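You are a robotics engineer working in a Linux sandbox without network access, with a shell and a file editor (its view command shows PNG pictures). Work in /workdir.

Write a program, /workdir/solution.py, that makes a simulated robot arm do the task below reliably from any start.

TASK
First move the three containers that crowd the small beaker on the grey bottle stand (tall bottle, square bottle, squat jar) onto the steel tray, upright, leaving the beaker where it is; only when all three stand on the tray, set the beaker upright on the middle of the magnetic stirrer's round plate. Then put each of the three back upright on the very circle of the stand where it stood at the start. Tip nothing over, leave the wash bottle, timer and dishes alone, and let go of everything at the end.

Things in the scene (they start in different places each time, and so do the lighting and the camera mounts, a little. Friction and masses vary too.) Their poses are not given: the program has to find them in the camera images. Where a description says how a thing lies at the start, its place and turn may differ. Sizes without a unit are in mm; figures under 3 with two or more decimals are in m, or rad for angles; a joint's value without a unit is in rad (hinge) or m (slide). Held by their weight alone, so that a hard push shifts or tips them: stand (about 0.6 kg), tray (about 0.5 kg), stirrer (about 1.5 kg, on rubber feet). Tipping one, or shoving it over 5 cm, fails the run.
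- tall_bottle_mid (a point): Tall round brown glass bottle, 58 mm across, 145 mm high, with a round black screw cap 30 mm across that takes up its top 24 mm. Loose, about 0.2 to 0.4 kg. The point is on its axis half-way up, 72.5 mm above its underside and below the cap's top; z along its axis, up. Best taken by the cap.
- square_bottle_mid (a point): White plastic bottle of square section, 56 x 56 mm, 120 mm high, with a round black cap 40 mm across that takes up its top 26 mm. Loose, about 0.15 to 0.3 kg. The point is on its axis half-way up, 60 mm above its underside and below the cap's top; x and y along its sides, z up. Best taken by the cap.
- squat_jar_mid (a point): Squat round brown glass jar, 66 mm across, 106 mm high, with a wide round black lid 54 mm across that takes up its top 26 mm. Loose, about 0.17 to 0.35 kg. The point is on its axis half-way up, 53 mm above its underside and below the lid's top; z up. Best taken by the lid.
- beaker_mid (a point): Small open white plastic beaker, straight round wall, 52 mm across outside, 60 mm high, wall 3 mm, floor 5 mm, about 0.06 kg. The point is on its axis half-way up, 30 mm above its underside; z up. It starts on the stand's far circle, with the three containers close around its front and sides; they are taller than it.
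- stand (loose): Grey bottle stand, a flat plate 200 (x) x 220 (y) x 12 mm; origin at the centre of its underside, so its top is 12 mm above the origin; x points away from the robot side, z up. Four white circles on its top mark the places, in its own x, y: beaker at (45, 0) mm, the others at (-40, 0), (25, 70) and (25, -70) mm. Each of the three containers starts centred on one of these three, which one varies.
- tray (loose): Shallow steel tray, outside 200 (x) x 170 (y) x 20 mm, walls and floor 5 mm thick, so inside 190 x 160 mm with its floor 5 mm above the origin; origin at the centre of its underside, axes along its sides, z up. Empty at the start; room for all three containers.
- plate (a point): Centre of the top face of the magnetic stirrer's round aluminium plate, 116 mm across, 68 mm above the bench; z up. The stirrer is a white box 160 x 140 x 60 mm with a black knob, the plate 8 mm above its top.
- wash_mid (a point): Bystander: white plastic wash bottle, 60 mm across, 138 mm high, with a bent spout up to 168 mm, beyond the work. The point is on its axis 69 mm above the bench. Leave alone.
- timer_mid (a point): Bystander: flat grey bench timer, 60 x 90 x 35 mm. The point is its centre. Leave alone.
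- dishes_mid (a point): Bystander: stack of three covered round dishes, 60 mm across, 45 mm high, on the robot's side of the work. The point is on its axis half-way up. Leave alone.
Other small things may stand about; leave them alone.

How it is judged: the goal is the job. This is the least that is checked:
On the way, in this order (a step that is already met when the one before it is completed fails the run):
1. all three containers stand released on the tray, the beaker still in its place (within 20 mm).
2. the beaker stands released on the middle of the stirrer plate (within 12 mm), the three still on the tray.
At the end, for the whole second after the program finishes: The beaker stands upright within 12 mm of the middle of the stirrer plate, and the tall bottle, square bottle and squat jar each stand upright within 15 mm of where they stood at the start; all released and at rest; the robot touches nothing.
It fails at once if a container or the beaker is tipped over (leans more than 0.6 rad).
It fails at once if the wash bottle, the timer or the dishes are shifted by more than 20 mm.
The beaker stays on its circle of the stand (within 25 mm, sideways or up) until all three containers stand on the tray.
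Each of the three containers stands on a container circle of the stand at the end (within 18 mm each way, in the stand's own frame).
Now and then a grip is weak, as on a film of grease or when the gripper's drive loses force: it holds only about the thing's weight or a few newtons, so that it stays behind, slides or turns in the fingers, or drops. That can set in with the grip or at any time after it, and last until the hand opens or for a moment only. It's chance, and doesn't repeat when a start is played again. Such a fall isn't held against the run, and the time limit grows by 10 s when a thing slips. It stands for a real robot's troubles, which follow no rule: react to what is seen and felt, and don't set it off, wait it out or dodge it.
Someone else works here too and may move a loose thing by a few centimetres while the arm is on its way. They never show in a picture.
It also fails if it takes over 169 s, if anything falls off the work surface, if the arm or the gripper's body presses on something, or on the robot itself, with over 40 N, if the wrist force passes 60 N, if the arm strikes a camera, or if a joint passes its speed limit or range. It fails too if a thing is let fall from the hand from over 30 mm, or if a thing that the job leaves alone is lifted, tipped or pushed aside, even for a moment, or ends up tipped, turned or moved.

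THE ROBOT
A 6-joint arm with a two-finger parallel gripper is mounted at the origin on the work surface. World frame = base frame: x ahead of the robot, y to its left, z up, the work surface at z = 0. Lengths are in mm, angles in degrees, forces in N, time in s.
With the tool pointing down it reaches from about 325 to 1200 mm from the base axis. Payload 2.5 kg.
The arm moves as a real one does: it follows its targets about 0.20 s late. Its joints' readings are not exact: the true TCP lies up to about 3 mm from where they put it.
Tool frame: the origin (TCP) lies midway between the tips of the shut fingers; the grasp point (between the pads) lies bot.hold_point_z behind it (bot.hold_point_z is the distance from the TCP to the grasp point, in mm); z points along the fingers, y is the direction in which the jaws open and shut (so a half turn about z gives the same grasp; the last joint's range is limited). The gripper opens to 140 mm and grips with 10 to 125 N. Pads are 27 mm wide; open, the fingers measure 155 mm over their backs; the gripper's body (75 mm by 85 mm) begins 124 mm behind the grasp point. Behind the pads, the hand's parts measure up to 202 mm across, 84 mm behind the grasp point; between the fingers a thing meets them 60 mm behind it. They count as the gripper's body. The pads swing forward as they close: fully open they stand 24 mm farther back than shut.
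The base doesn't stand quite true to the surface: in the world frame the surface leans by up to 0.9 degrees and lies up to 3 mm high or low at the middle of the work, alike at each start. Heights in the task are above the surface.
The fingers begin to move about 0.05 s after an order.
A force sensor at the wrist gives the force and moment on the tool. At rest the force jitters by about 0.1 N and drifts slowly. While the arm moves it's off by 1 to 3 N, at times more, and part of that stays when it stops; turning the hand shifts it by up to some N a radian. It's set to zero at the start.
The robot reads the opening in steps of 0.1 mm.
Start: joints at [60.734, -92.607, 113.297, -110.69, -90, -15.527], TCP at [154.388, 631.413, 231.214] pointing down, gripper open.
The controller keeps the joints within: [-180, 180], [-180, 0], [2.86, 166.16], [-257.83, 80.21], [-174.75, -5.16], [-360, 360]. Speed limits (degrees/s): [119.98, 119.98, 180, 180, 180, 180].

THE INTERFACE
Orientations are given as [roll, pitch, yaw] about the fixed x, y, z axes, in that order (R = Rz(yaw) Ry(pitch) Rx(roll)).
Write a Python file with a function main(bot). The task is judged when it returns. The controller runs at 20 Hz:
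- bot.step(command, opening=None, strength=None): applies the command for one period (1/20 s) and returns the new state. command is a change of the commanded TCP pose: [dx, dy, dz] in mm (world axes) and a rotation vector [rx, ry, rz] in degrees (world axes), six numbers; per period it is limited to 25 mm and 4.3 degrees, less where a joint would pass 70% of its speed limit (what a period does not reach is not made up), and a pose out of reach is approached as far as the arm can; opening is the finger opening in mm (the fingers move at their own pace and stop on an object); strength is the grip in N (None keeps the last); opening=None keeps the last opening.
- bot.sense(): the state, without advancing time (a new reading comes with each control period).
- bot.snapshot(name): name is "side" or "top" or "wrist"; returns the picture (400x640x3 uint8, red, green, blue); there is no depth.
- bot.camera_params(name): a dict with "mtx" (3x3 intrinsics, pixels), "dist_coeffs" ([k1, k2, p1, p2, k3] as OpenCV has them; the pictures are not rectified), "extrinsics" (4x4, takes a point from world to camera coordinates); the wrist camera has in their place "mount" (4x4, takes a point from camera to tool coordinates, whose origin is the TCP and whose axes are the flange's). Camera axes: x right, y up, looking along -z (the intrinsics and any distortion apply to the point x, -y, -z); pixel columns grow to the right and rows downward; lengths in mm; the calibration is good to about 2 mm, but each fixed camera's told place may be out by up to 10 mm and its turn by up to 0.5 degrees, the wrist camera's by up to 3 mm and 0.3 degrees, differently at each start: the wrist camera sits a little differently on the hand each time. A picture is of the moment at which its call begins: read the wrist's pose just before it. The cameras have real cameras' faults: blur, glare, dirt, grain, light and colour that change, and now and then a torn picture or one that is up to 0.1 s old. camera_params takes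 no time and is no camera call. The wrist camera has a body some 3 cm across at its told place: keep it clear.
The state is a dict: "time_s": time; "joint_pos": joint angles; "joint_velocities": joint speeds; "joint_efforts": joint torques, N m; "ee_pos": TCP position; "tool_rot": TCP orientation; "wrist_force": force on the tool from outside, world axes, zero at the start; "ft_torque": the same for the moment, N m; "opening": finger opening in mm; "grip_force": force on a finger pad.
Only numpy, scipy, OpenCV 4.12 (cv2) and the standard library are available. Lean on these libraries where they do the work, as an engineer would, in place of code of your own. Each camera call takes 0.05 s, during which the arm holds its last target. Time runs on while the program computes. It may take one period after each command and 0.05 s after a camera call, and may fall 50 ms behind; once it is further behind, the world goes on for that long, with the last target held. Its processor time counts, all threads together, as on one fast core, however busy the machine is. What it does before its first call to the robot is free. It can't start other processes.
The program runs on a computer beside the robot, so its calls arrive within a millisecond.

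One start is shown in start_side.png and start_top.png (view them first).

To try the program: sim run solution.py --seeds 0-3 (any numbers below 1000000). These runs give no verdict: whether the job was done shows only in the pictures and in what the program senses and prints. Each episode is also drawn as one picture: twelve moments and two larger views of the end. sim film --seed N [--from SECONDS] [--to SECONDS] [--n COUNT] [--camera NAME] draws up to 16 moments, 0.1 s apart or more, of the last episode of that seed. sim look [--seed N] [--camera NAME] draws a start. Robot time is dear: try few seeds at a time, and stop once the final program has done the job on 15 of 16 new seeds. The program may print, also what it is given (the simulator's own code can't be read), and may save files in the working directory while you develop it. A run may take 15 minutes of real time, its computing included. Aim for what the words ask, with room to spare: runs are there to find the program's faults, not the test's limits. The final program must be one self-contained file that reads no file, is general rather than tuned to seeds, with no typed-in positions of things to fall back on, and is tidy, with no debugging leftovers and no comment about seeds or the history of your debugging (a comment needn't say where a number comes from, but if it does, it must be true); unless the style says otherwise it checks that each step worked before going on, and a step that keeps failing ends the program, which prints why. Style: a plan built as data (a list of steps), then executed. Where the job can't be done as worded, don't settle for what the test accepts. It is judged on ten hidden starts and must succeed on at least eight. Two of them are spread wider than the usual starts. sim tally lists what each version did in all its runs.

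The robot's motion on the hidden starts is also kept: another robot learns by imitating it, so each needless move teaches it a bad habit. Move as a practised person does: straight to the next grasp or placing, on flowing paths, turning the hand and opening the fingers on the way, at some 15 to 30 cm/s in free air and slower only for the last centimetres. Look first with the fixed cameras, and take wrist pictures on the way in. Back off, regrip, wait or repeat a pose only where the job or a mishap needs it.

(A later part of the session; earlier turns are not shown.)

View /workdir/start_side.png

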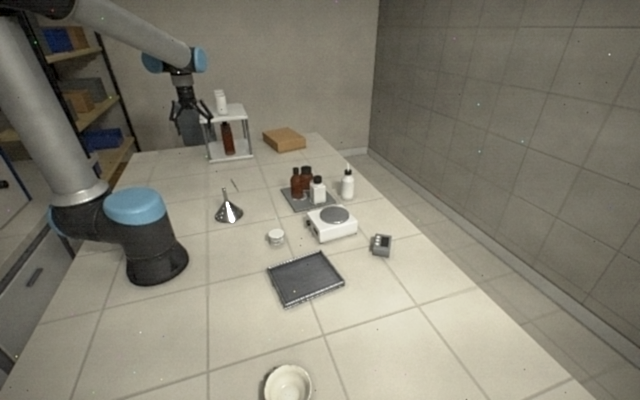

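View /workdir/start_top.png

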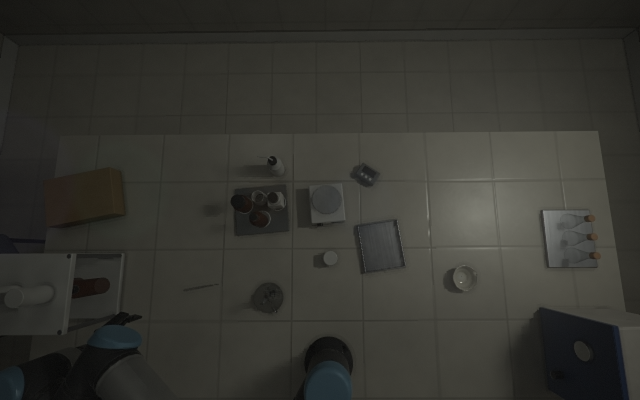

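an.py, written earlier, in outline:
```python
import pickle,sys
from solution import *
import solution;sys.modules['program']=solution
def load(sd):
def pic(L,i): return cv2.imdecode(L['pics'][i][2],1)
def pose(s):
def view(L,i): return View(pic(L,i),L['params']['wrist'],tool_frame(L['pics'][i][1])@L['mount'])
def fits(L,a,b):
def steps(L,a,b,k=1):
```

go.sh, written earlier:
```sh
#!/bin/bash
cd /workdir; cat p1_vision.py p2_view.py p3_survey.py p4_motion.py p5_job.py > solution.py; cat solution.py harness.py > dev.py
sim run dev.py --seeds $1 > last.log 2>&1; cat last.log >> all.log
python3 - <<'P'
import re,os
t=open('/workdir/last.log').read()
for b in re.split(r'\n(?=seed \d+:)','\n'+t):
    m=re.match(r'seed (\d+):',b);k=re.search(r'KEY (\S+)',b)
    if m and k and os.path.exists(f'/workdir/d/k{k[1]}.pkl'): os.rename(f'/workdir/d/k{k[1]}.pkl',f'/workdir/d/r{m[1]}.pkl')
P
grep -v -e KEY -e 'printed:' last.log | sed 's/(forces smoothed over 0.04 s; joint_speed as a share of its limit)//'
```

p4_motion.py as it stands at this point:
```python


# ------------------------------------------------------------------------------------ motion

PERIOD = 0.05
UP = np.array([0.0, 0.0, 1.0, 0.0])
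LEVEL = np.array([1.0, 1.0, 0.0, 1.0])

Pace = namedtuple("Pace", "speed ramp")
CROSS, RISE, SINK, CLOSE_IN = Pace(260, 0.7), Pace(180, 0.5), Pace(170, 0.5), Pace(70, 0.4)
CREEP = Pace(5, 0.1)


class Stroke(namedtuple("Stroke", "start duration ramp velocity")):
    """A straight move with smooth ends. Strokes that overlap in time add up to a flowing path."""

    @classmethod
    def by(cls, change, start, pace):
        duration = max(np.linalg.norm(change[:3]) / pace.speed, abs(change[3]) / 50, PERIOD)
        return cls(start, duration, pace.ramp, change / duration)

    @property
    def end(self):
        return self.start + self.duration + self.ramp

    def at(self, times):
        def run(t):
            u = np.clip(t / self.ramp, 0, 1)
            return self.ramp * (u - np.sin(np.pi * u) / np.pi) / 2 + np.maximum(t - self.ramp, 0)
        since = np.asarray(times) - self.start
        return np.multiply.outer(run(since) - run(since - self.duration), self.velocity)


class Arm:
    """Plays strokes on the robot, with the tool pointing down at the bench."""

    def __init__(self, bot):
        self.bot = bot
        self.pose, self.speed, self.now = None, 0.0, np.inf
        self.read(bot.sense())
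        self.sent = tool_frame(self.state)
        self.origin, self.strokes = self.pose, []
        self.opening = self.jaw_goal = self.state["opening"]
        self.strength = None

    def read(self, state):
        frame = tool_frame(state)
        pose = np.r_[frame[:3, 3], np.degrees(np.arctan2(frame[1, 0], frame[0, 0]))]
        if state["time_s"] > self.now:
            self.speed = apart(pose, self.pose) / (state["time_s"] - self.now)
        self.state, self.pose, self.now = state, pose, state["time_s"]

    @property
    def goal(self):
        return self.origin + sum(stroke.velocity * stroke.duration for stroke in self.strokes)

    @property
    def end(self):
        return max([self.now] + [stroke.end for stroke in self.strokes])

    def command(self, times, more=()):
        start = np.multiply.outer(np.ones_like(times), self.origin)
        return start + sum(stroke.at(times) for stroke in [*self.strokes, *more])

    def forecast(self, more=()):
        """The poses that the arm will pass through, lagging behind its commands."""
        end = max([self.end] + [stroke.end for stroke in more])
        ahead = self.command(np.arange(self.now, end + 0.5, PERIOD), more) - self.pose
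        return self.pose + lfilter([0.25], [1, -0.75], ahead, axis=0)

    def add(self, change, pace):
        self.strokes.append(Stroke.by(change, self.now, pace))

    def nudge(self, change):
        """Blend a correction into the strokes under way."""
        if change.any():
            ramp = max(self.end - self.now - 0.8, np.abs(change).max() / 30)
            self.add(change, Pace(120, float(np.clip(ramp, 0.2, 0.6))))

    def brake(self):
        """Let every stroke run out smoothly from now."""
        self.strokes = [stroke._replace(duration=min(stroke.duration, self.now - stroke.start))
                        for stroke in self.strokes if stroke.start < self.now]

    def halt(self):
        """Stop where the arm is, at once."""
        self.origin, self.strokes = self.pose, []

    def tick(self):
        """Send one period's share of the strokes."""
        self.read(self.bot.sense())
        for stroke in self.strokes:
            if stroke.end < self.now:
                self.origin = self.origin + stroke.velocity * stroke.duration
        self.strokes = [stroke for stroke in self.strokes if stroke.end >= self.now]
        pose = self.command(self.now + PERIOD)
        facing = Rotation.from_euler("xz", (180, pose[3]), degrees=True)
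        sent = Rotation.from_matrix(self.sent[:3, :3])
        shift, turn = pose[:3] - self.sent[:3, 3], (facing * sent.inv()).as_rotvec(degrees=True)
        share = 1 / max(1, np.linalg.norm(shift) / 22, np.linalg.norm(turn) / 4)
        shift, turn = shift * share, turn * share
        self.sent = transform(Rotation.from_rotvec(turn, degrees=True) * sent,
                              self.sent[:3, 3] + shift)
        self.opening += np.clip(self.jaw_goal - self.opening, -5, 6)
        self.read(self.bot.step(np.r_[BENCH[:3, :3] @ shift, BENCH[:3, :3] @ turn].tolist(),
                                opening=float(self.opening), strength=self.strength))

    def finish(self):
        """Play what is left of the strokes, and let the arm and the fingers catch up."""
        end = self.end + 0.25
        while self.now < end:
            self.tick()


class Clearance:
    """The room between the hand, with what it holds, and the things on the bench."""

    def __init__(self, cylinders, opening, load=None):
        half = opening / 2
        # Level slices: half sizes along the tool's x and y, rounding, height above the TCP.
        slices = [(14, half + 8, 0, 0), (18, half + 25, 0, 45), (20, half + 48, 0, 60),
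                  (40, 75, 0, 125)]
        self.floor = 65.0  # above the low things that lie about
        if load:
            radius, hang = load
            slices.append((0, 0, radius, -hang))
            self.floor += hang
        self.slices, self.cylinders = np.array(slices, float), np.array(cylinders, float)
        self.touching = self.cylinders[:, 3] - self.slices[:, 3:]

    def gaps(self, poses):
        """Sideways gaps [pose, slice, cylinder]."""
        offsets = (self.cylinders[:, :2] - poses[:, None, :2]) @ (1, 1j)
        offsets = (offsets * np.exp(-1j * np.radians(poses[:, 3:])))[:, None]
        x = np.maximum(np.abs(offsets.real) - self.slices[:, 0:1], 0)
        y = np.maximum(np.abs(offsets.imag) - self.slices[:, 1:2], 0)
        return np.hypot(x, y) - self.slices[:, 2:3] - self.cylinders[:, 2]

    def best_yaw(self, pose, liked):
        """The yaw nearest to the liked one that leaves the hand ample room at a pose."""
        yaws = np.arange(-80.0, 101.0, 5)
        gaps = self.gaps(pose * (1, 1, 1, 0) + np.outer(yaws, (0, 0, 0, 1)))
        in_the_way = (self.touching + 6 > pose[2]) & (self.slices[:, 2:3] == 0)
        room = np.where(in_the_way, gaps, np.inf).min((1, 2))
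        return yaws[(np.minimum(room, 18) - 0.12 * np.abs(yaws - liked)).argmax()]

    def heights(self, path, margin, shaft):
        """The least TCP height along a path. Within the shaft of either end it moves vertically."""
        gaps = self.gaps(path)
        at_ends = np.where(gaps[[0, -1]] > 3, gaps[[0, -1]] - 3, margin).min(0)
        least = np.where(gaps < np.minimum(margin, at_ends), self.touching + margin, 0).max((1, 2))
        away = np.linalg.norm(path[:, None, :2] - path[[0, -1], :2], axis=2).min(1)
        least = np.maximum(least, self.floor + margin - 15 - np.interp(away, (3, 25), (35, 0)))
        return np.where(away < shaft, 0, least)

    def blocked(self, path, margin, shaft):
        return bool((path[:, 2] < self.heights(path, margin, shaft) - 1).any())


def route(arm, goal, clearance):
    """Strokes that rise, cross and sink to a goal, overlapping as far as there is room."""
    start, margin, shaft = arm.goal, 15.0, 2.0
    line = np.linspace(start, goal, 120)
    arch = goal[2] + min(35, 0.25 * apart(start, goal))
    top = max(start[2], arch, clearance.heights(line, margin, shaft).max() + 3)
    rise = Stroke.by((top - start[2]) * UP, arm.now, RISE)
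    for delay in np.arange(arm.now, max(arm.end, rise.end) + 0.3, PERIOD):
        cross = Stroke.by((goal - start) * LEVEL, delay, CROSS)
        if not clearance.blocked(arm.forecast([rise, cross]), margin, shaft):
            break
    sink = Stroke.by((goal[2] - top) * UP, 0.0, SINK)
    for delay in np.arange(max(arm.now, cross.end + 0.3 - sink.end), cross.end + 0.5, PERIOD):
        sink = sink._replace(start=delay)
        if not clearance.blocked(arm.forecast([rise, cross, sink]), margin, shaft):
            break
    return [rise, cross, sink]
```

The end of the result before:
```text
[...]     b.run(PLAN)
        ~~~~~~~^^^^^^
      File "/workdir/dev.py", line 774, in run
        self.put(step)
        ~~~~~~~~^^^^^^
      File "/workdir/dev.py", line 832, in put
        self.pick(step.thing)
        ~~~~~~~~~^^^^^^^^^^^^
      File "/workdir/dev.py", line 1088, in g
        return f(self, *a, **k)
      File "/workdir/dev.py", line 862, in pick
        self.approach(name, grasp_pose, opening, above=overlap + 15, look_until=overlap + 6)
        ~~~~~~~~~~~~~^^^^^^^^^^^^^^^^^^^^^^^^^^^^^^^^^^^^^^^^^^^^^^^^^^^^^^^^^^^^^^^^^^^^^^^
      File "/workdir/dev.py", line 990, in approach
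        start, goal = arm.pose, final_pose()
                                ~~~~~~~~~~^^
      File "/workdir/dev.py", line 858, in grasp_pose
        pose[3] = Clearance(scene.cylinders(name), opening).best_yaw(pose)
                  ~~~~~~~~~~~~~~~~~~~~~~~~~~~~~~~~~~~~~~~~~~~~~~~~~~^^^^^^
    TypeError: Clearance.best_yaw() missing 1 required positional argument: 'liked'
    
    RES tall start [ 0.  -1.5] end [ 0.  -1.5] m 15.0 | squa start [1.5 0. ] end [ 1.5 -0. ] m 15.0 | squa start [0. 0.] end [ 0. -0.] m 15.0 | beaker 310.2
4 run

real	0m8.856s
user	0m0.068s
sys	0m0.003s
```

```bash
cd /workdir; python3 - <<'E'
s=open('p4_motion.py').read()
s=s.replace('''pose, liked):
        """The yaw nearest to the liked one that leaves the hand ample room at a pose."""''','''pose):
        """The yaw that leaves the hand ample room at a pose, as near as may be to zero: from
        there the wrist camera sees what lies ahead when the hand travels along the bench."""''').replace("np.abs(yaws - liked)","np.abs(yaws)")
open('p4_motion.py','w').write(s)
E
time ./go.sh 7,3
```

```text
seed 7: ran (78.65 s, 1.7 s of it while the program computed)
  peaks : {'wrist_N': 5.74, 'joint_speed': 0.28}
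    At 6.8 s the tall bottle slides in the fingers.
    At 11.9 s the tall bottle slides in the fingers.
    At 17.0 s the tall bottle slides in the fingers.
    At 55.6 s the stirrer is not where it was expected.
    At 61.0 s the stirrer is not where it was expected.
    At 66.3 s the stirrer is not where it was expected.
    At 71.6 s the stirrer is not where it was expected.
    At 76.9 s the stirrer is not where it was expected.
    Stopped: could not put the beaker on the stirrer: the stirrer is not where it was expected.
    nores 'beaker'
seed 3: ran (30.26 s, 1.16 s of it while the program computed)
  peaks : {'wrist_N': 4.24, 'joint_speed': 0.47}
    At 7.7 s the tall bottle slides in the fingers.
    At 12.8 s the tall bottle slides in the fingers.
    At 17.9 s the tall bottle slides in the fingers.
    At 23.0 s the tall bottle slides in the fingers.
    At 28.1 s the tall bottle slides in the fingers.
    Stopped: could not put the tall bottle on the tray: the tall bottle slides in the fingers.
    nores 'tall bottle'
seed 3 drawn, picture: /workdir/pics/film_53_3.png
seed 7 drawn, picture: /workdir/pics/film_53_7.png
2 run

real	2m33.078s
user	0m0.061s
sys	0m0.027s
```

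```bash
cd /workdir; python3 - <<'E'
from an import *
L=load(3)
for i,n,o,p,f in L['hand'][:8]:print(i,'%.2f'%L['pics'][i][1]['time_s'],n,o,p,f)
steps(L,7,12.5)
h=[L['hand'][0][0]-1,L['hand'][0][0],L['hand'][1][0]];sheet(L,h,'m2.png',(260,140,420,300),4)
L=load(7)
for i,n,o,p,f in L['hand'][:60]:print(i,'%.2f'%L['pics'][i][1]['time_s'],n,o,p[2].round(1),None if f[0] is None else (f[0][2]-p[2]-o[2]).round(1),np.round(f[1:],2))
fits(L,50,58)
i=[k for k,x in enumerate(L['pics']) if 51.3<x[1]['time_s']<53];sheet(L,i[:6])
E
```

View /workdir/m.png

View /workdir/m2.png

```text
18 7.62 tall bottle [   0.5    0.  -124.2    5.4] [ 362.  -271.2  160.3   -0. ] (array([ 362.5, -271.1,   30.8,    0. ]), 0.8051915764808655, 0.6410256410256411)
19 7.92 tall bottle [   0.5    0.  -124.2    5.4] [ 362.5 -271.9  184.4    0. ] (array([ 363. , -271.9,   55.1,    0. ]), 0.8296847343444824, 0.6410256410256411)
25 12.72 tall bottle [   0.1    0.2 -124.3    5.1] [ 361.7 -270.8  160.3   -0. ] (array([ 361.8, -270.7,   31. ,    0. ]), 0.8135912418365479, 0.6410256410256411)
26 13.02 tall bottle [   0.1    0.2 -124.3    5.1] [ 362.2 -271.6  184.4    0. ] (array([ 362.3, -271.4,   55.1,    0. ]), 0.8045139908790588, 0.6410256410256411)
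32 17.82 tall bottle [   0.     0.1 -124.3    5.3] [ 361.4 -270.5  160.3   -0. ] (array([ 361.4, -270.4,   30.8,    0. ]), 0.8153868913650513, 0.6410256410256411)
33 18.12 tall bottle [   0.     0.1 -124.3    5.3] [ 361.9 -271.2  184.4    0. ] (array([ 361.9, -271.1,   54.8,    0. ]), 0.8165061473846436, 0.6410256410256411)
39 22.93 tall bottle [   0.1    0.1 -124.3    5.2] [ 361.1 -270.1  160.3   -0. ] (array([ 361.1, -270. ,   30.8,    0. ]), 0.8213977813720703, 0.6410256410256411)
40 23.23 tall bottle [   0.1    0.1 -124.3    5.2] [ 361.5 -270.8  184.4    0. ] (array([ 361.6, -270.7,   54.9,    0. ]), 0.8144619464874268, 0.6410256410256411)
7.02 [0. 0. 0.] [ 362.1 -271.4  136.1   -0. ] [-0.8 -0.7  1.4] [-0.06, 0.11, -0.0] op 24.0/29.4 g 7.2
7.07 [0. 0. 0.] [ 362.2 -271.5  136.2   -0. ] [-0.8 -0.5  2.3] [0.18, 0.17, 0.01] op 19.0/28.4 g 24.0
7.17 [-0.   0.   0.6] [ 362.2 -271.5  136.2   -0. ] [-0.8 -0.4  2.7] [0.22, 0.22, 0.01] op 15.0/28.4 g 24.0
7.22 [-0.   0.   1.3] [ 362.2 -271.5  136.2   -0. ] [-0.4 -0.8  0.4] [0.1, 0.11, 0.01] op 15.0/28.4 g 23.8
7.27 [-0.   0.   2.5] [ 362.1 -271.3  136.4   -0. ] [-0.1 -0.5 -3.8] [0.02, 0.03, -0.0] op 15.0/28.4 g 23.5
7.32 [-0.   0.   3.8] [ 362.  -271.1  136.9   -0. ] [-0.6 -0.4 -4.4] [0.03, 0.07, -0.0] op 15.0/28.4 g 23.6
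7.37 [-0.   0.   5.2] [ 361.9 -271.   138.1   -0. ] [-0.1 -0.4 -4.3] [0.02, 0.05, -0.0] op 15.0/28.4 g 23.6
7.42 [-0.1  0.   6.5] [ 361.9 -271.   140.4   -0. ] [-0.3 -0.3 -4.9] [0.02, 0.03, -0.0] op 15.0/28.4 g 23.6
7.47 [-0.1  0.   7.7] [ 361.9 -271.   143.7   -0. ] [ 0.1 -0.2 -4.7] [0.02, 0.06, -0.0] op 15.0/28.4 g 23.6
7.52 [-0.1  0.   8.5] [ 361.9 -271.   148.1   -0. ] [ 0.5 -0.3 -5.4] [0.02, 0.04, -0.0] op 15.0/28.4 g 23.6
7.57 [-0.1  0.1  8.9] [ 361.9 -271.1  153.7   -0. ] [ 0.4 -0.7 -4.9] [0.02, 0.04, 0.01] op 15.0/28.4 g 23.6
7.62 [-0.1  0.1  9. ] [ 362.  -271.2  160.3   -0. ] [-0.2 -0.3 -4.5] [0.02, 0.05, 0.0] op 15.0/28.4 g 23.6
7.72 [-0.1  0.1 18. ] [ 362.2 -271.5  174.9   -0. ] [-0.1 -1.3 -3.4] [-0.08, 0.0, -0.01] op 15.0/28.4 g 23.6
7.77 [  0.2  -0.2 -22. ] [ 362.1 -271.4  181.9   -0. ] [-0.4 -0.1 -3.7] [0.2, 0.09, -0.0] op 15.0/28.4 g 23.6
7.82 [  0.1  -0.1 -11.1] [ 362.4 -271.8  187.5    0. ] [-0.1 -1.1  1.7] [-0.05, 0.07, -0.0] op 15.0/28.4 g 23.6
7.87 [0. 0. 0.] [ 362.7 -272.2  187.6    0. ] [ 0.6 -1.2 -0.6] [-0.07, -0.11, -0.01] op 15.0/28.4 g 23.6
7.92 [0. 0. 0.] [ 362.5 -271.9  184.4    0. ] [-0.4 -0.7 -3.6] [0.02, 0.1, -0.01] op 15.0/28.4 g 23.6
8.02 [-0.  -0.  -0.3] [ 362.1 -271.3  178.7   -0. ] [-0.3 -0.5 -3.9] [0.03, 0.04, -0.0] op 15.0/28.4 g 23.6
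8.07 [-0.  -0.  -0.8] [ 362.  -271.2  177.1   -0. ] [ 0.  -0.5 -3.8] [0.03, 0.07, -0.0] op 15.0/28.4 g 23.6
8.12 [-0.  -0.  -1.4] [ 362.  -271.2  175.9   -0. ] [-0.  -1.  -3.6] [0.03, 0.02, -0.01] op 15.0/28.4 g 23.6
8.17 [-0.  -0.  -2.1] [ 362.1 -271.3  175.    -0. ] [-0.1 -0.6 -3.9] [0.02, 0.06, 0.0] op 15.0/28.4 g 23.6
8.22 [-0.  -0.  -2.7] [ 362.1 -271.3  173.8   -0. ] [-0.2 -0.6 -3.8] [0.01, 0.04, -0.0] op 15.0/28.4 g 23.6
8.27 [-0.  -0.  -3.2] [ 362.1 -271.3  172.3   -0. ] [ 0.1 -0.5 -3.2] [0.02, 0.04, -0.0] op 15.0/28.4 g 23.6
8.32 [-0.  -0.  -3.5] [ 362.  -271.3  170.4   -0. ] [-0.1 -1.  -3.1] [0.01, 0.03, -0.01] op 15.0/28.4 g 23.6
8.37 [-0.  -0.  -3.5] [ 362.  -271.4  168.    -0. ] [-0.2 -0.8 -3. ] [0.02, 0.04, -0.01] op 15.0/28.4 g 23.6
8.42 [-0.  -0.  -3.5] [ 362.  -271.3  165.3   -0. ] [-0.2 -0.9 -3.8] [0.02, 0.05, -0.01] op 15.0/28.4 g 23.6
8.47 [-0.  -0.  -3.3] [ 361.9 -271.3  162.3   -0. ] [-0.1 -0.5 -3.4] [0.03, 0.05, -0.01] op 15.0/28.4 g 23.6
8.52 [-0.  -0.  -2.8] [ 361.9 -271.3  159.1   -0. ] [ 0.5 -0.4 -3.7] [0.02, 0.05, -0.0] op 15.0/28.4 g 23.6
8.57 [-0.  -0.  -2.2] [ 361.8 -271.3  155.9   -0. ] [ 0.4 -0.2 -4.1] [0.02, 0.04, -0.01] op 15.0/28.4 g 23.6
8.62 [-0.  -0.  -1.5] [ 361.7 -271.2  152.9   -0. ] [-0.3 -0.2 -4.1] [0.01, 0.05, -0.0] op 15.0/28.4 g 23.6
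8.67 [-0.  -0.  -0.9] [ 361.6 -271.2  150.2   -0. ] [-0.1 -0.4 -3.6] [0.02, 0.04, 0.0] op 15.0/28.4 g 23.6
8.72 [-0.  -0.  -0.6] [ 361.6 -271.2  147.9   -0. ] [-0.5 -0.2 -4.1] [0.02, 0.04, -0.0] op 15.0/28.4 g 23.6
8.77 [ 0.  -0.  -0.3] [ 361.5 -271.1  146.1   -0. ] [-0.2 -0.1 -4.1] [0.01, 0.05, -0.0] op 15.0/28.4 g 23.6
8.82 [ 0.  -0.  -0.3] [ 361.5 -271.1  144.7   -0. ] [ 0.1 -0.4 -4.3] [0.01, 0.05, -0.0] op 15.0/28.4 g 23.6
8.87 [ 0.  -0.  -0.2] [ 361.5 -271.1  143.8   -0. ] [-0.3 -0.4 -4.3] [0.02, 0.05, -0.02] op 15.0/28.4 g 23.6
8.92 [ 0.  -0.  -0.2] [ 361.5 -271.1  143.    -0. ] [-0.2 -0.4 -3.9] [0.02, 0.05, 0.01] op 15.0/28.4 g 23.6
8.97 [ 0.  -0.  -0.2] [ 361.5 -271.1  142.4   -0. ] [ 0.2 -0.5 -4.1] [0.02, 0.05, -0.01] op 15.0/28.4 g 23.6
9.02 [ 0.  -0.  -0.2] [ 361.5 -271.2  142.    -0. ] [ 0.1 -0.4 -3.9] [0.02, 0.04, -0.0] op 15.0/28.4 g 23.6
9.07 [ 0.  -0.  -0.2] [ 361.5 -271.2  141.6   -0. ] [ 0.1  0.1 -3.9] [0.02, 0.05, -0.0] op 15.0/28.4 g 23.6
9.12 [ 0.  -0.  -0.2] [ 361.5 -271.2  141.3   -0. ] [ 0.2 -0.4 -3.9] [0.02, 0.04, -0.0] op 15.0/28.4 g 23.6
9.17 [ 0.  -0.  -0.2] [ 361.5 -271.2  141.    -0. ] [-0.  -0.3 -3.6] [0.02, 0.05, -0.01] op 15.0/28.4 g 23.6
9.22 [ 0.  -0.  -0.2] [ 361.5 -271.2  140.8   -0. ] [-0.4 -0.3 -3.7] [0.01, 0.05, -0.0] op 15.0/28.4 g 23.6
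9.27 [ 0.  -0.  -0.2] [ 361.5 -271.2  140.5   -0. ] [-0.4 -0.4 -3.6] [0.01, 0.04, -0.01] op 15.0/28.4 g 23.6
9.32 [ 0.  -0.  -0.2] [ 361.5 -271.2  140.2   -0. ] [-0.3 -0.6 -3.8] [0.02, 0.04, -0.0] op 15.0/28.4 g 23.6
9.37 [ 0.  -0.  -0.2] [ 361.5 -271.2  140.    -0. ] [-0.5 -0.3 -3.7] [0.02, 0.05, -0.01] op 15.0/28.4 g 23.6
9.42 [ 0.  -0.  -0.2] [ 361.5 -271.2  139.7   -0. ] [-0.5 -0.4 -3.7] [0.02, 0.04, -0.01] op 15.0/28.4 g 23.6
9.47 [ 0.  -0.  -0.2] [ 361.5 -271.2  139.5   -0. ] [-0.4 -0.4 -3.6] [0.02, 0.05, -0.0] op 15.0/28.4 g 23.6
9.52 [ 0.  -0.  -0.2] [ 361.5 -271.2  139.2   -0. ] [-0.2 -0.4 -3.7] [0.01, 0.05, -0.01] op 15.0/28.4 g 23.6
9.57 [ 0.  -0.  -0.2] [ 361.5 -271.2  139.    -0. ] [-0.1 -0.6 -3.3] [0.02, 0.05, -0.0] op 15.0/28.4 g 23.6
9.62 [ 0.  -0.  -0.2] [ 361.5 -271.2  138.7   -0. ] [-0.2 -0.5 -3.4] [0.02, 0.04, -0.01] op 15.0/28.4 g 23.6
9.67 [ 0.  -0.  -0.2] [ 361.5 -271.2  138.5   -0. ] [-0.1 -0.4 -3.5] [0.02, 0.04, -0.01] op 15.0/28.4 g 23.6
9.72 [ 0.  -0.  -0.2] [ 361.5 -271.2  138.2   -0. ] [-0.  -0.4 -3.4] [0.02, 0.04, -0.01] op 15.0/28.4 g 23.6
9.77 [ 0.  -0.  -0.2] [ 361.5 -271.2  138.    -0. ] [ 0.1 -0.4 -3.2] [0.02, 0.05, 0.0] op 15.0/28.4 g 23.6
9.82 [ 0.  -0.  -0.2] [ 361.5 -271.2  137.7   -0. ] [ 0.3 -0.4 -3.6] [0.02, 0.04, 0.0] op 15.0/28.4 g 23.6
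9.87 [ 0.  -0.  -0.2] [ 361.5 -271.2  137.5   -0. ] [-0.3 -0.3 -3.6] [0.01, 0.04, -0.0] op 15.0/28.4 g 23.6
9.92 [ 0.  -0.  -0.1] [ 361.5 -271.2  137.2   -0. ] [-0.1 -0.4 -3.5] [0.02, 0.05, -0.01] op 15.0/28.4 g 23.6
9.97 [ 0. -0. -0.] [ 361.5 -271.2  137.    -0. ] [ 0.1 -0.7 -3.8] [0.02, 0.04, -0.0] op 15.0/28.4 g 23.6
10.02 [-0.1  0.2  0.2] [ 361.5 -271.2  136.8   -0. ] [ 0.1 -0.1 -3.6] [0.01, 0.04, -0.01] op 21.0/28.4 g 23.6
10.07 [0. 0. 0.] [ 361.5 -271.1  136.7   -0. ] [ 0.1 -0.2 -3.6] [0.02, 0.05, 0.0] op 27.0/28.4 g 23.6
10.12 [0. 0. 0.] [ 361.5 -271.1  136.7   -0. ] [-0.2 -0.4 -3.7] [0.02, 0.04, -0.0] op 33.0/28.4 g 23.6
10.17 [0. 0. 0.] [ 361.5 -271.1  136.8   -0. ] [ 0.2 -0.4 -0.2] [0.02, 0.03, -0.0] op 39.0/32.7 g 0.0
10.22 [0. 0. 0.] [ 361.5 -271.2  136.9   -0. ] [-0.1 -0.5 -0.1] [0.02, 0.04, -0.01] op 45.0/38.6 g 0.0
10.32 [0. 0. 0.] [ 361.5 -271.2  137.    -0. ] [-0.1 -0.4 -0.4] [0.02, 0.03, -0.0] op 51.0/45.0 g 0.0
10.42 [0.  0.  0.6] [ 361.5 -271.2  137.    -0. ] [-0.3 -0.7 -0.1] [0.03, 0.04, -0.0] op 54.0/50.9 g 0.0
10.47 [0.  0.  1.3] [ 361.5 -271.2  137.1   -0. ] [-0.2 -0.4 -0.5] [0.02, 0.03, -0.01] op 54.0/53.8 g 0.0
10.52 [0.  0.1 2.5] [ 361.5 -271.1  137.3   -0. ] [-0.3 -0.6 -0.5] [0.02, 0.04, -0.01] op 54.0/53.9 g 0.0
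10.62 [0.1 0.1 8.3] [ 361.6 -271.1  139.     0. ] [-0.4 -0.9 -1. ] [0.0, 0.02, 0.0] op 54.0/53.9 g 0.0
10.67 [0.  0.  5.1] [ 361.5 -271.   140.7   -0. ] [-0.  -0.7 -1.8] [0.03, 0.06, -0.01] op 54.0/53.9 g 0.0
10.72 [0.  0.  5.1] [ 361.6 -270.9  143.7   -0. ] [ 0.4 -0.7 -1.7] [0.03, 0.04, -0.01] op 54.0/53.9 g 0.0
10.82 [-0.   0.1  8.2] [ 361.8 -271.1  151.6   -0. ] [ 0.  -0.3  0.1] [0.0, 0.02, -0.01] op 54.0/53.9 g 0.0
10.87 [-0.1 -0.   2.4] [ 361.8 -271.1  155.4   -0. ] [-0.  -0.6 -1.1] [0.03, 0.04, -0.0] op 54.0/53.9 g 0.0
10.92 [-0.  -0.   1.2] [ 361.9 -271.1  159.6   -0. ] [-0.4 -0.9 -0.2] [0.03, 0.03, -0.0] op 54.0/53.9 g 0.0
10.97 [0.  0.  0.1] [ 361.9 -271.2  163.4   -0. ] [ 0.  -0.3 -0.1] [0.02, 0.04, 0.01] op 54.0/53.9 g 0.0
11.02 [ 0.   0.  -0.8] [ 362.  -271.3  166.3   -0. ] [ 0.2 -0.6  0.1] [0.01, 0.04, -0.01] op 54.0/53.9 g 0.0
11.07 [ 0.  -0.  -1.4] [ 362.  -271.3  168.3   -0. ] [ 0.  -0.4 -0.2] [0.02, 0.04, -0.0] op 54.0/53.9 g 0.0
11.12 [ 0.  -0.  -2.1] [ 362.  -271.3  169.3    0. ] [ 0.4 -0.5 -0.1] [0.02, 0.03, -0.01] op 54.0/53.9 g 0.0
11.17 [ 0.  -0.  -2.8] [ 362.  -271.3  169.4    0. ] [ 0.1 -0.4  0. ] [0.02, 0.03, 0.0] op 54.0/53.9 g 0.0
11.22 [ 0.  -0.  -3.2] [ 362.  -271.2  168.6    0. ] [-0.1 -0.7 -0.1] [0.01, 0.03, -0.01] op 54.0/53.9 g 0.0
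11.27 [ 0.  -0.  -3.5] [ 362.  -271.2  167.1    0. ] [-0.4 -0.5 -0.6] [0.02, 0.04, -0.0] op 54.0/53.9 g 0.0
11.32 [ 0.  -0.  -3.5] [ 362.  -271.2  165.1    0. ] [-0.6 -0.6 -0.6] [0.02, 0.04, -0.01] op 54.0/53.9 g 0.0
11.37 [ 0.  -0.  -3.5] [ 362.  -271.2  162.5    0. ] [ 0.  -0.1  0.2] [0.02, 0.04, 0.0] op 54.0/53.9 g 0.0
11.42 [ 0.  -0.  -3.5] [ 361.9 -271.2  159.6   -0. ] [ 0.  -0.6 -0.3] [0.02, 0.03, -0.0] op 54.0/53.9 g 0.0
11.47 [ 0.  -0.  -3.3] [ 361.9 -271.2  156.4   -0. ] [-0.5 -0.3 -0.8] [0.01, 0.05, -0.01] op 54.0/53.9 g 0.0
11.52 [ 0.  -0.  -2.9] [ 361.9 -271.1  153.2    0. ] [ 0.1 -0.2 -0.7] [0.02, 0.03, 0.0] op 54.0/53.9 g 0.0
11.57 [ 0.  -0.  -2.3] [ 361.9 -271.1  149.9    0. ] [-0.6 -0.  -0.4] [0.01, 0.04, -0.01] op 54.0/53.9 g 0.0
11.62 [ 0.  -0.  -1.6] [ 361.9 -271.1  146.8   -0. ] [ 0.1 -0.5 -0.5] [0.03, 0.03, -0.01] op 54.0/53.9 g 0.0
11.67 [ 0. -0. -1.] [ 361.9 -271.1  144.    -0. ] [ 0.1 -0.5 -1. ] [0.02, 0.04, -0.01] op 54.0/53.9 g 0.0
11.72 [ 0.  -0.  -0.4] [ 361.9 -271.   141.7   -0. ] [-0.3 -0.1 -1. ] [0.02, 0.04, -0.01] op 54.0/53.9 g 0.0
11.77 [ 0.  -0.  -0.1] [ 361.8 -271.   139.8   -0. ] [-0.2 -0.9 -0.8] [0.01, 0.04, -0.01] op 54.0/53.9 g 0.0
11.82 [ 0. -0. -0.] [ 361.8 -271.   138.5   -0. ] [-0.3 -0.7 -1.3] [0.03, 0.04, -0.0] op 54.0/53.9 g 0.0
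11.87 [0. 0. 0.] [ 361.8 -271.   137.6   -0. ] [ 0.2 -0.6 -1. ] [0.03, 0.03, -0.01] op 49.0/53.9 g 0.0
11.92 [0. 0. 0.] [ 361.8 -271.   137.    -0. ] [ 0.3 -0.3 -0.8] [0.02, 0.03, -0.0] op 44.0/49.3 g 0.0
11.97 [0. 0. 0.] [ 361.8 -271.   136.6   -0. ] [ 0.1 -0.4 -0.7] [0.02, 0.03, -0.01] op 39.0/44.3 g 0.0
12.02 [0. 0. 0.] [ 361.9 -271.   136.4   -0. ] [-0.1 -0.4 -0.6] [0.02, 0.03, -0.01] op 34.0/39.3 g 0.0
12.07 [0. 0. 0.] [ 361.9 -271.   136.2   -0. ] [-0.1 -0.5 -0.7] [0.02, 0.04, -0.01] op 29.0/34.3 g 0.0
12.12 [0. 0. 0.] [ 361.9 -271.1  136.2   -0. ] [-0.3 -0.5  1.6] [-0.06, 0.12, 0.0] op 24.0/29.4 g 7.2
12.17 [0. 0. 0.] [ 362.  -271.2  136.3   -0. ] [-0.3 -0.4  2.2] [0.22, 0.23, 0.01] op 19.0/28.4 g 23.9
12.27 [-0.   0.   0.6] [ 362.  -271.2  136.3   -0. ] [-1.1  0.2  3.3] [0.3, 0.29, 0.01] op 15.0/28.4 g 24.0
12.32 [-0.   0.   1.3] [ 362.  -271.2  136.3   -0. ] [-0.3 -0.2  0.8] [0.13, 0.16, 0.01] op 15.0/28.4 g 23.8
12.37 [-0.   0.   2.5] [ 361.9 -271.   136.4   -0. ] [-0.  -0.6 -3.8] [0.0, 0.03, -0.01] op 15.0/28.4 g 23.5
12.42 [-0.   0.   3.8] [ 361.7 -270.8  136.9   -0. ] [ 0.1 -0.3 -4.5] [0.04, 0.06, 0.0] op 15.0/28.4 g 23.6
12.47 [-0.   0.   5.2] [ 361.7 -270.7  138.2   -0. ] [-0.3 -0.7 -4.8] [0.02, 0.06, -0.02] op 15.0/28.4 g 23.6
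19 6.67 tall bottle [  -0.7   -0.1 -124.2    6. ] 160.3 -6.0 [0.8 0.7]
20 6.97 tall bottle [  -0.7   -0.1 -124.2    6. ] 182.5 -5.9 [0.8 0.7]
26 11.78 tall bottle [  -0.5   -0.1 -124.3    5.6] 160.3 -5.6 [0.8 0.7]
27 12.07 tall bottle [  -0.5   -0.1 -124.3    5.6] 182.5 -5.6 [0.8 0.7]
33 16.88 tall bottle [  -0.2   -0.2 -124.3    5.1] 160.3 -5.1 [0.8 0.7]
34 17.18 tall bottle [  -0.2   -0.2 -124.3    5.1] 182.5 -5.0 [0.8 0.7]
40 21.98 tall bottle [   0.4   -0.5 -124.3    3.7] 160.3 -3.7 [0.8 0.7]
41 22.38 tall bottle [   0.4   -0.5 -124.3    3.7] 205.3 -4.0 [0.7 0.7]
42 22.77 tall bottle [   0.4   -0.5 -124.3    3.7] 210.0 -3.7 [0.7 0.7]
43 23.18 tall bottle [   0.4   -0.5 -124.3    3.7] 210.0 -4.1 [0.7 0.7]
44 23.38 tall bottle [   0.4   -0.5 -124.3    3.7] 210.0 -4.1 [0.7 0.7]
45 23.57 tall bottle [   0.4   -0.5 -124.3    3.7] 210.1 -4.1 [0.7 0.7]
46 23.77 tall bottle [   0.4   -0.5 -124.3    3.7] 211.2 -3.9 [0.7 0.7]
47 23.98 tall bottle [   0.4   -0.5 -124.3    3.7] 213.0 -3.5 [0.7 0.7]
48 24.18 tall bottle [   0.4   -0.5 -124.3    3.7] 212.1 -3.8 [0.7 0.7]
49 24.38 tall bottle [   0.4   -0.5 -124.3    3.7] 199.9 -4.0 [0.7 0.7]
50 24.57 tall bottle [   0.4   -0.5 -124.3    3.7] 177.3 -4.0 [0.7 0.7]
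51 24.77 tall bottle [   0.4   -0.5 -124.3    3.7] 160.2 -3.4 [0.7 0.7]
64 31.81 square bottle [  1.2   0.5 -97.2   0. ] 133.3 -0.8 [0.7 0.6]
65 32.21 square bottle [  1.2   0.5 -97.2   0. ] 178.2 -0.5 [0.7 0.6]
66 32.61 square bottle [  1.2   0.5 -97.2   0. ] 182.9 -0.5 [0.8 0.6]
67 33.01 square bottle [  1.2   0.5 -97.2   0. ] 183.0 -0.5 [0.7 0.6]
68 33.26 square bottle [  1.2   0.5 -97.2   0. ] 183.0 -0.5 [0.7 0.6]
69 33.46 square bottle [  1.2   0.5 -97.2   0. ] 183.0 -0.5 [0.7 0.6]
70 33.66 square bottle [  1.2   0.5 -97.2   0. ] 183.0 -0.6 [0.7 0.6]
71 33.86 square bottle [  1.2   0.5 -97.2   0. ] 183.1 -0.3 [0.7 0.6]
72 34.06 square bottle [  1.2   0.5 -97.2   0. ] 182.2 -0.2 [0.7 0.6]
73 34.26 square bottle [  1.2   0.5 -97.2   0. ] 172.7 -0.2 [0.7 0.6]
74 34.46 square bottle [  1.2   0.5 -97.2   0. ] 150.8 -0.3 [0.7 0.6]
75 34.66 square bottle [  1.2   0.5 -97.2   0. ] 133.6 -0.3 [0.7 0.6]
76 34.86 square bottle [  1.2   0.5 -97.2   0. ] 122.1 -0.3 [0.7 0.6]
89 41.08 squat jar [  0.1  -0.8 -82.4   0. ] 118.3 -1.2 [0.7 0.7]
90 41.48 squat jar [  0.1  -0.8 -82.4   0. ] 177.3 -1.2 [0.6 0.7]
91 41.88 squat jar [  0.1  -0.8 -82.4   1.5] 191.0 -1.5 [0.6 0.7]
92 42.27 squat jar [  0.1  -0.8 -82.4   1.5] 191.3 -1.5 [0.6 0.7]
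93 42.67 squat jar [  0.1  -0.8 -82.4   1.5] 191.2 -1.4 [0.7 0.7]
94 43.08 squat jar [  0.1  -0.8 -82.4   1.5] 191.1 -1.5 [0.7 0.7]
95 43.27 squat jar [  0.1  -0.8 -82.4   1.5] 191.1 -1.8 [0.7 0.7]
96 43.48 squat jar [  0.1  -0.8 -82.4   1.5] 191.4 -1.8 [0.7 0.7]
97 43.67 squat jar [  0.1  -0.8 -82.4   1.5] 192.1 -1.9 [0.7 0.7]
98 43.88 squat jar [  0.1  -0.8 -82.4   1.5] 192.5 -1.9 [0.7 0.7]
99 44.08 squat jar [  0.1  -0.8 -82.4   1.5] 189.0 -1.8 [0.7 0.7]
100 44.27 squat jar [  0.1  -0.8 -82.4   1.5] 171.7 -1.9 [0.7 0.7]
101 44.48 squat jar [  0.1  -0.8 -82.4   1.5] 143.7 -1.9 [0.7 0.7]
102 44.67 squat jar [  0.1  -0.8 -82.4   1.5] 122.5 -1.8 [0.7 0.7]
103 44.88 squat jar [  0.1  -0.8 -82.4   1.5] 109.1 -1.9 [0.7 0.7]
116 51.38 beaker [  0.7  -0.6 -30.3   0. ] 66.5 -0.5 [0.7 0.7]
117 51.62 beaker [  0.7  -0.6 -30.3   0. ] 105.9 -0.5 [0.6 0.7]
118 51.83 beaker [  0.7  -0.6 -30.3   0. ] 137.0 -0.4 [0.6 0.7]
119 52.02 beaker [  0.7  -0.6 -30.3   0. ] 155.6 -0.1 [0.5 0.7]
120 52.23 beaker [  0.7  -0.6 -30.3   0. ] 160.4 -0.0 [0.5 0.7]
121 52.42 beaker [  0.7  -0.6 -30.3   0. ] 161.1 -0.1 [0.5 0.7]
122 52.62 beaker [  0.7  -0.6 -30.3   0. ] 159.7 0.3 [0.4 0.7]
123 52.83 beaker [  0.7  -0.6 -30.3   0. ] 149.2 3.2 [0.5 0.7]
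124 53.02 beaker [  0.7  -0.6 -30.3   0. ] 133.7 1.4 [0.4 0.7]
125 53.23 beaker [  0.7  -0.6 -30.3   0. ] 127.3 1.3 [0.4 0.7]
126 53.42 beaker [  0.7  -0.6 -30.3   0. ] 126.3 1.2 [0.4 0.7]
127 53.62 beaker [  0.7  -0.6 -30.3   0. ] 126.2 1.2 [0.4 0.7]
128 53.83 beaker [  0.7  -0.6 -30.3   0. ] 126.2 1.2 [0.4 0.7]
129 54.02 beaker [  0.7  -0.6 -30.3   0. ] 126.2 1.3 [0.4 0.7]
115 50.83 [613.5 176.   42.3   0. ]
116 51.38 [613.4 172.2  66.5   0. ]
117 51.62 [614.7 147.8 105.9   0. ] | stirr None q0.00 v0.00 51
118 51.83 [616.5 109.2 137.    0. ] | stirr None q0.00 v0.00 36
119 52.02 [618.5  59.6 155.6   0. ] | stirr None q0.00 v0.00 35
120 52.23 [620.2   8.1 160.4   0. ] | stirr None q0.00 v0.00 43
121 52.42 [621.8 -40.4 161.1  -0. ] | stirr None q0.00 v0.00 59
122 52.62 [622.8 -73.7 159.7  -0. ] | stirr None q0.00 v0.00 52
123 52.83 [623.2 -87.7 149.2  -0. ] | stirr None q0.00 v0.00 60
124 53.02 [623.  -90.5 133.7  -0. ] | stirr None q0.00 v0.00 44
125 53.23 [622.9 -90.9 127.3  -0. ] | stirr None q0.00 v0.00 47
126 53.42 [623.  -91.  126.3  -0. ] | stirr None q0.00 v0.00 59
127 53.62 [623.  -91.  126.2   0. ] | stirr None q0.00 v0.00 60
128 53.83 [623.  -91.  126.2   0. ] | stirr None q0.00 v0.00 68
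129 54.02 [623.  -91.  126.2  -0. ] | stirr None q0.00 v0.00 64
130 54.23 [623.  -91.  126.2   0. ] | stirr None q0.00 v0.00 44
131 54.42 [623.  -91.  126.2   0. ] | stirr None q0.00 v0.00 68
132 54.62 [623.  -91.  126.2   0. ] | stirr None q0.00 v0.00 47
133 54.83 [623.  -91.  126.2   0. ] | stirr None q0.00 v0.00 80
134 55.02 [623.  -91.  126.2   0. ] | stirr None q0.00 v0.00 81
135 55.23 [623.  -91.  126.2   0. ] | stirr None q0.00 v0.00 68
136 55.42 [623.  -91.  126.2   0. ] | stirr None q0.00 v0.00 63
137 56.98 [583.9 -91.7 265.9   0. ] | stirr [620.8 -88.2  -4.9] q0.59 v0.81 67
138 57.08 [583.8 -91.6 268.4   0. ] | stirr [623.1 -88.6  -5.6] q0.57 v0.82 52
139 57.27 [584.  -91.5 269.4   0. ] | stirr [622.  -88.4  -5.2] q0.58 v0.82 15
140 57.48 [589.  -91.2 263.2  -0. ] | stirr [621.5 -88.3  -5.1] q0.58 v0.80 15
141 57.67 [602.  -90.1 241.7  -0. ] | stirr None q0.00 v0.00 55
142 57.88 [614.8 -88.8 209.9   0. ] | stirr None q0.00 v0.00 59
```

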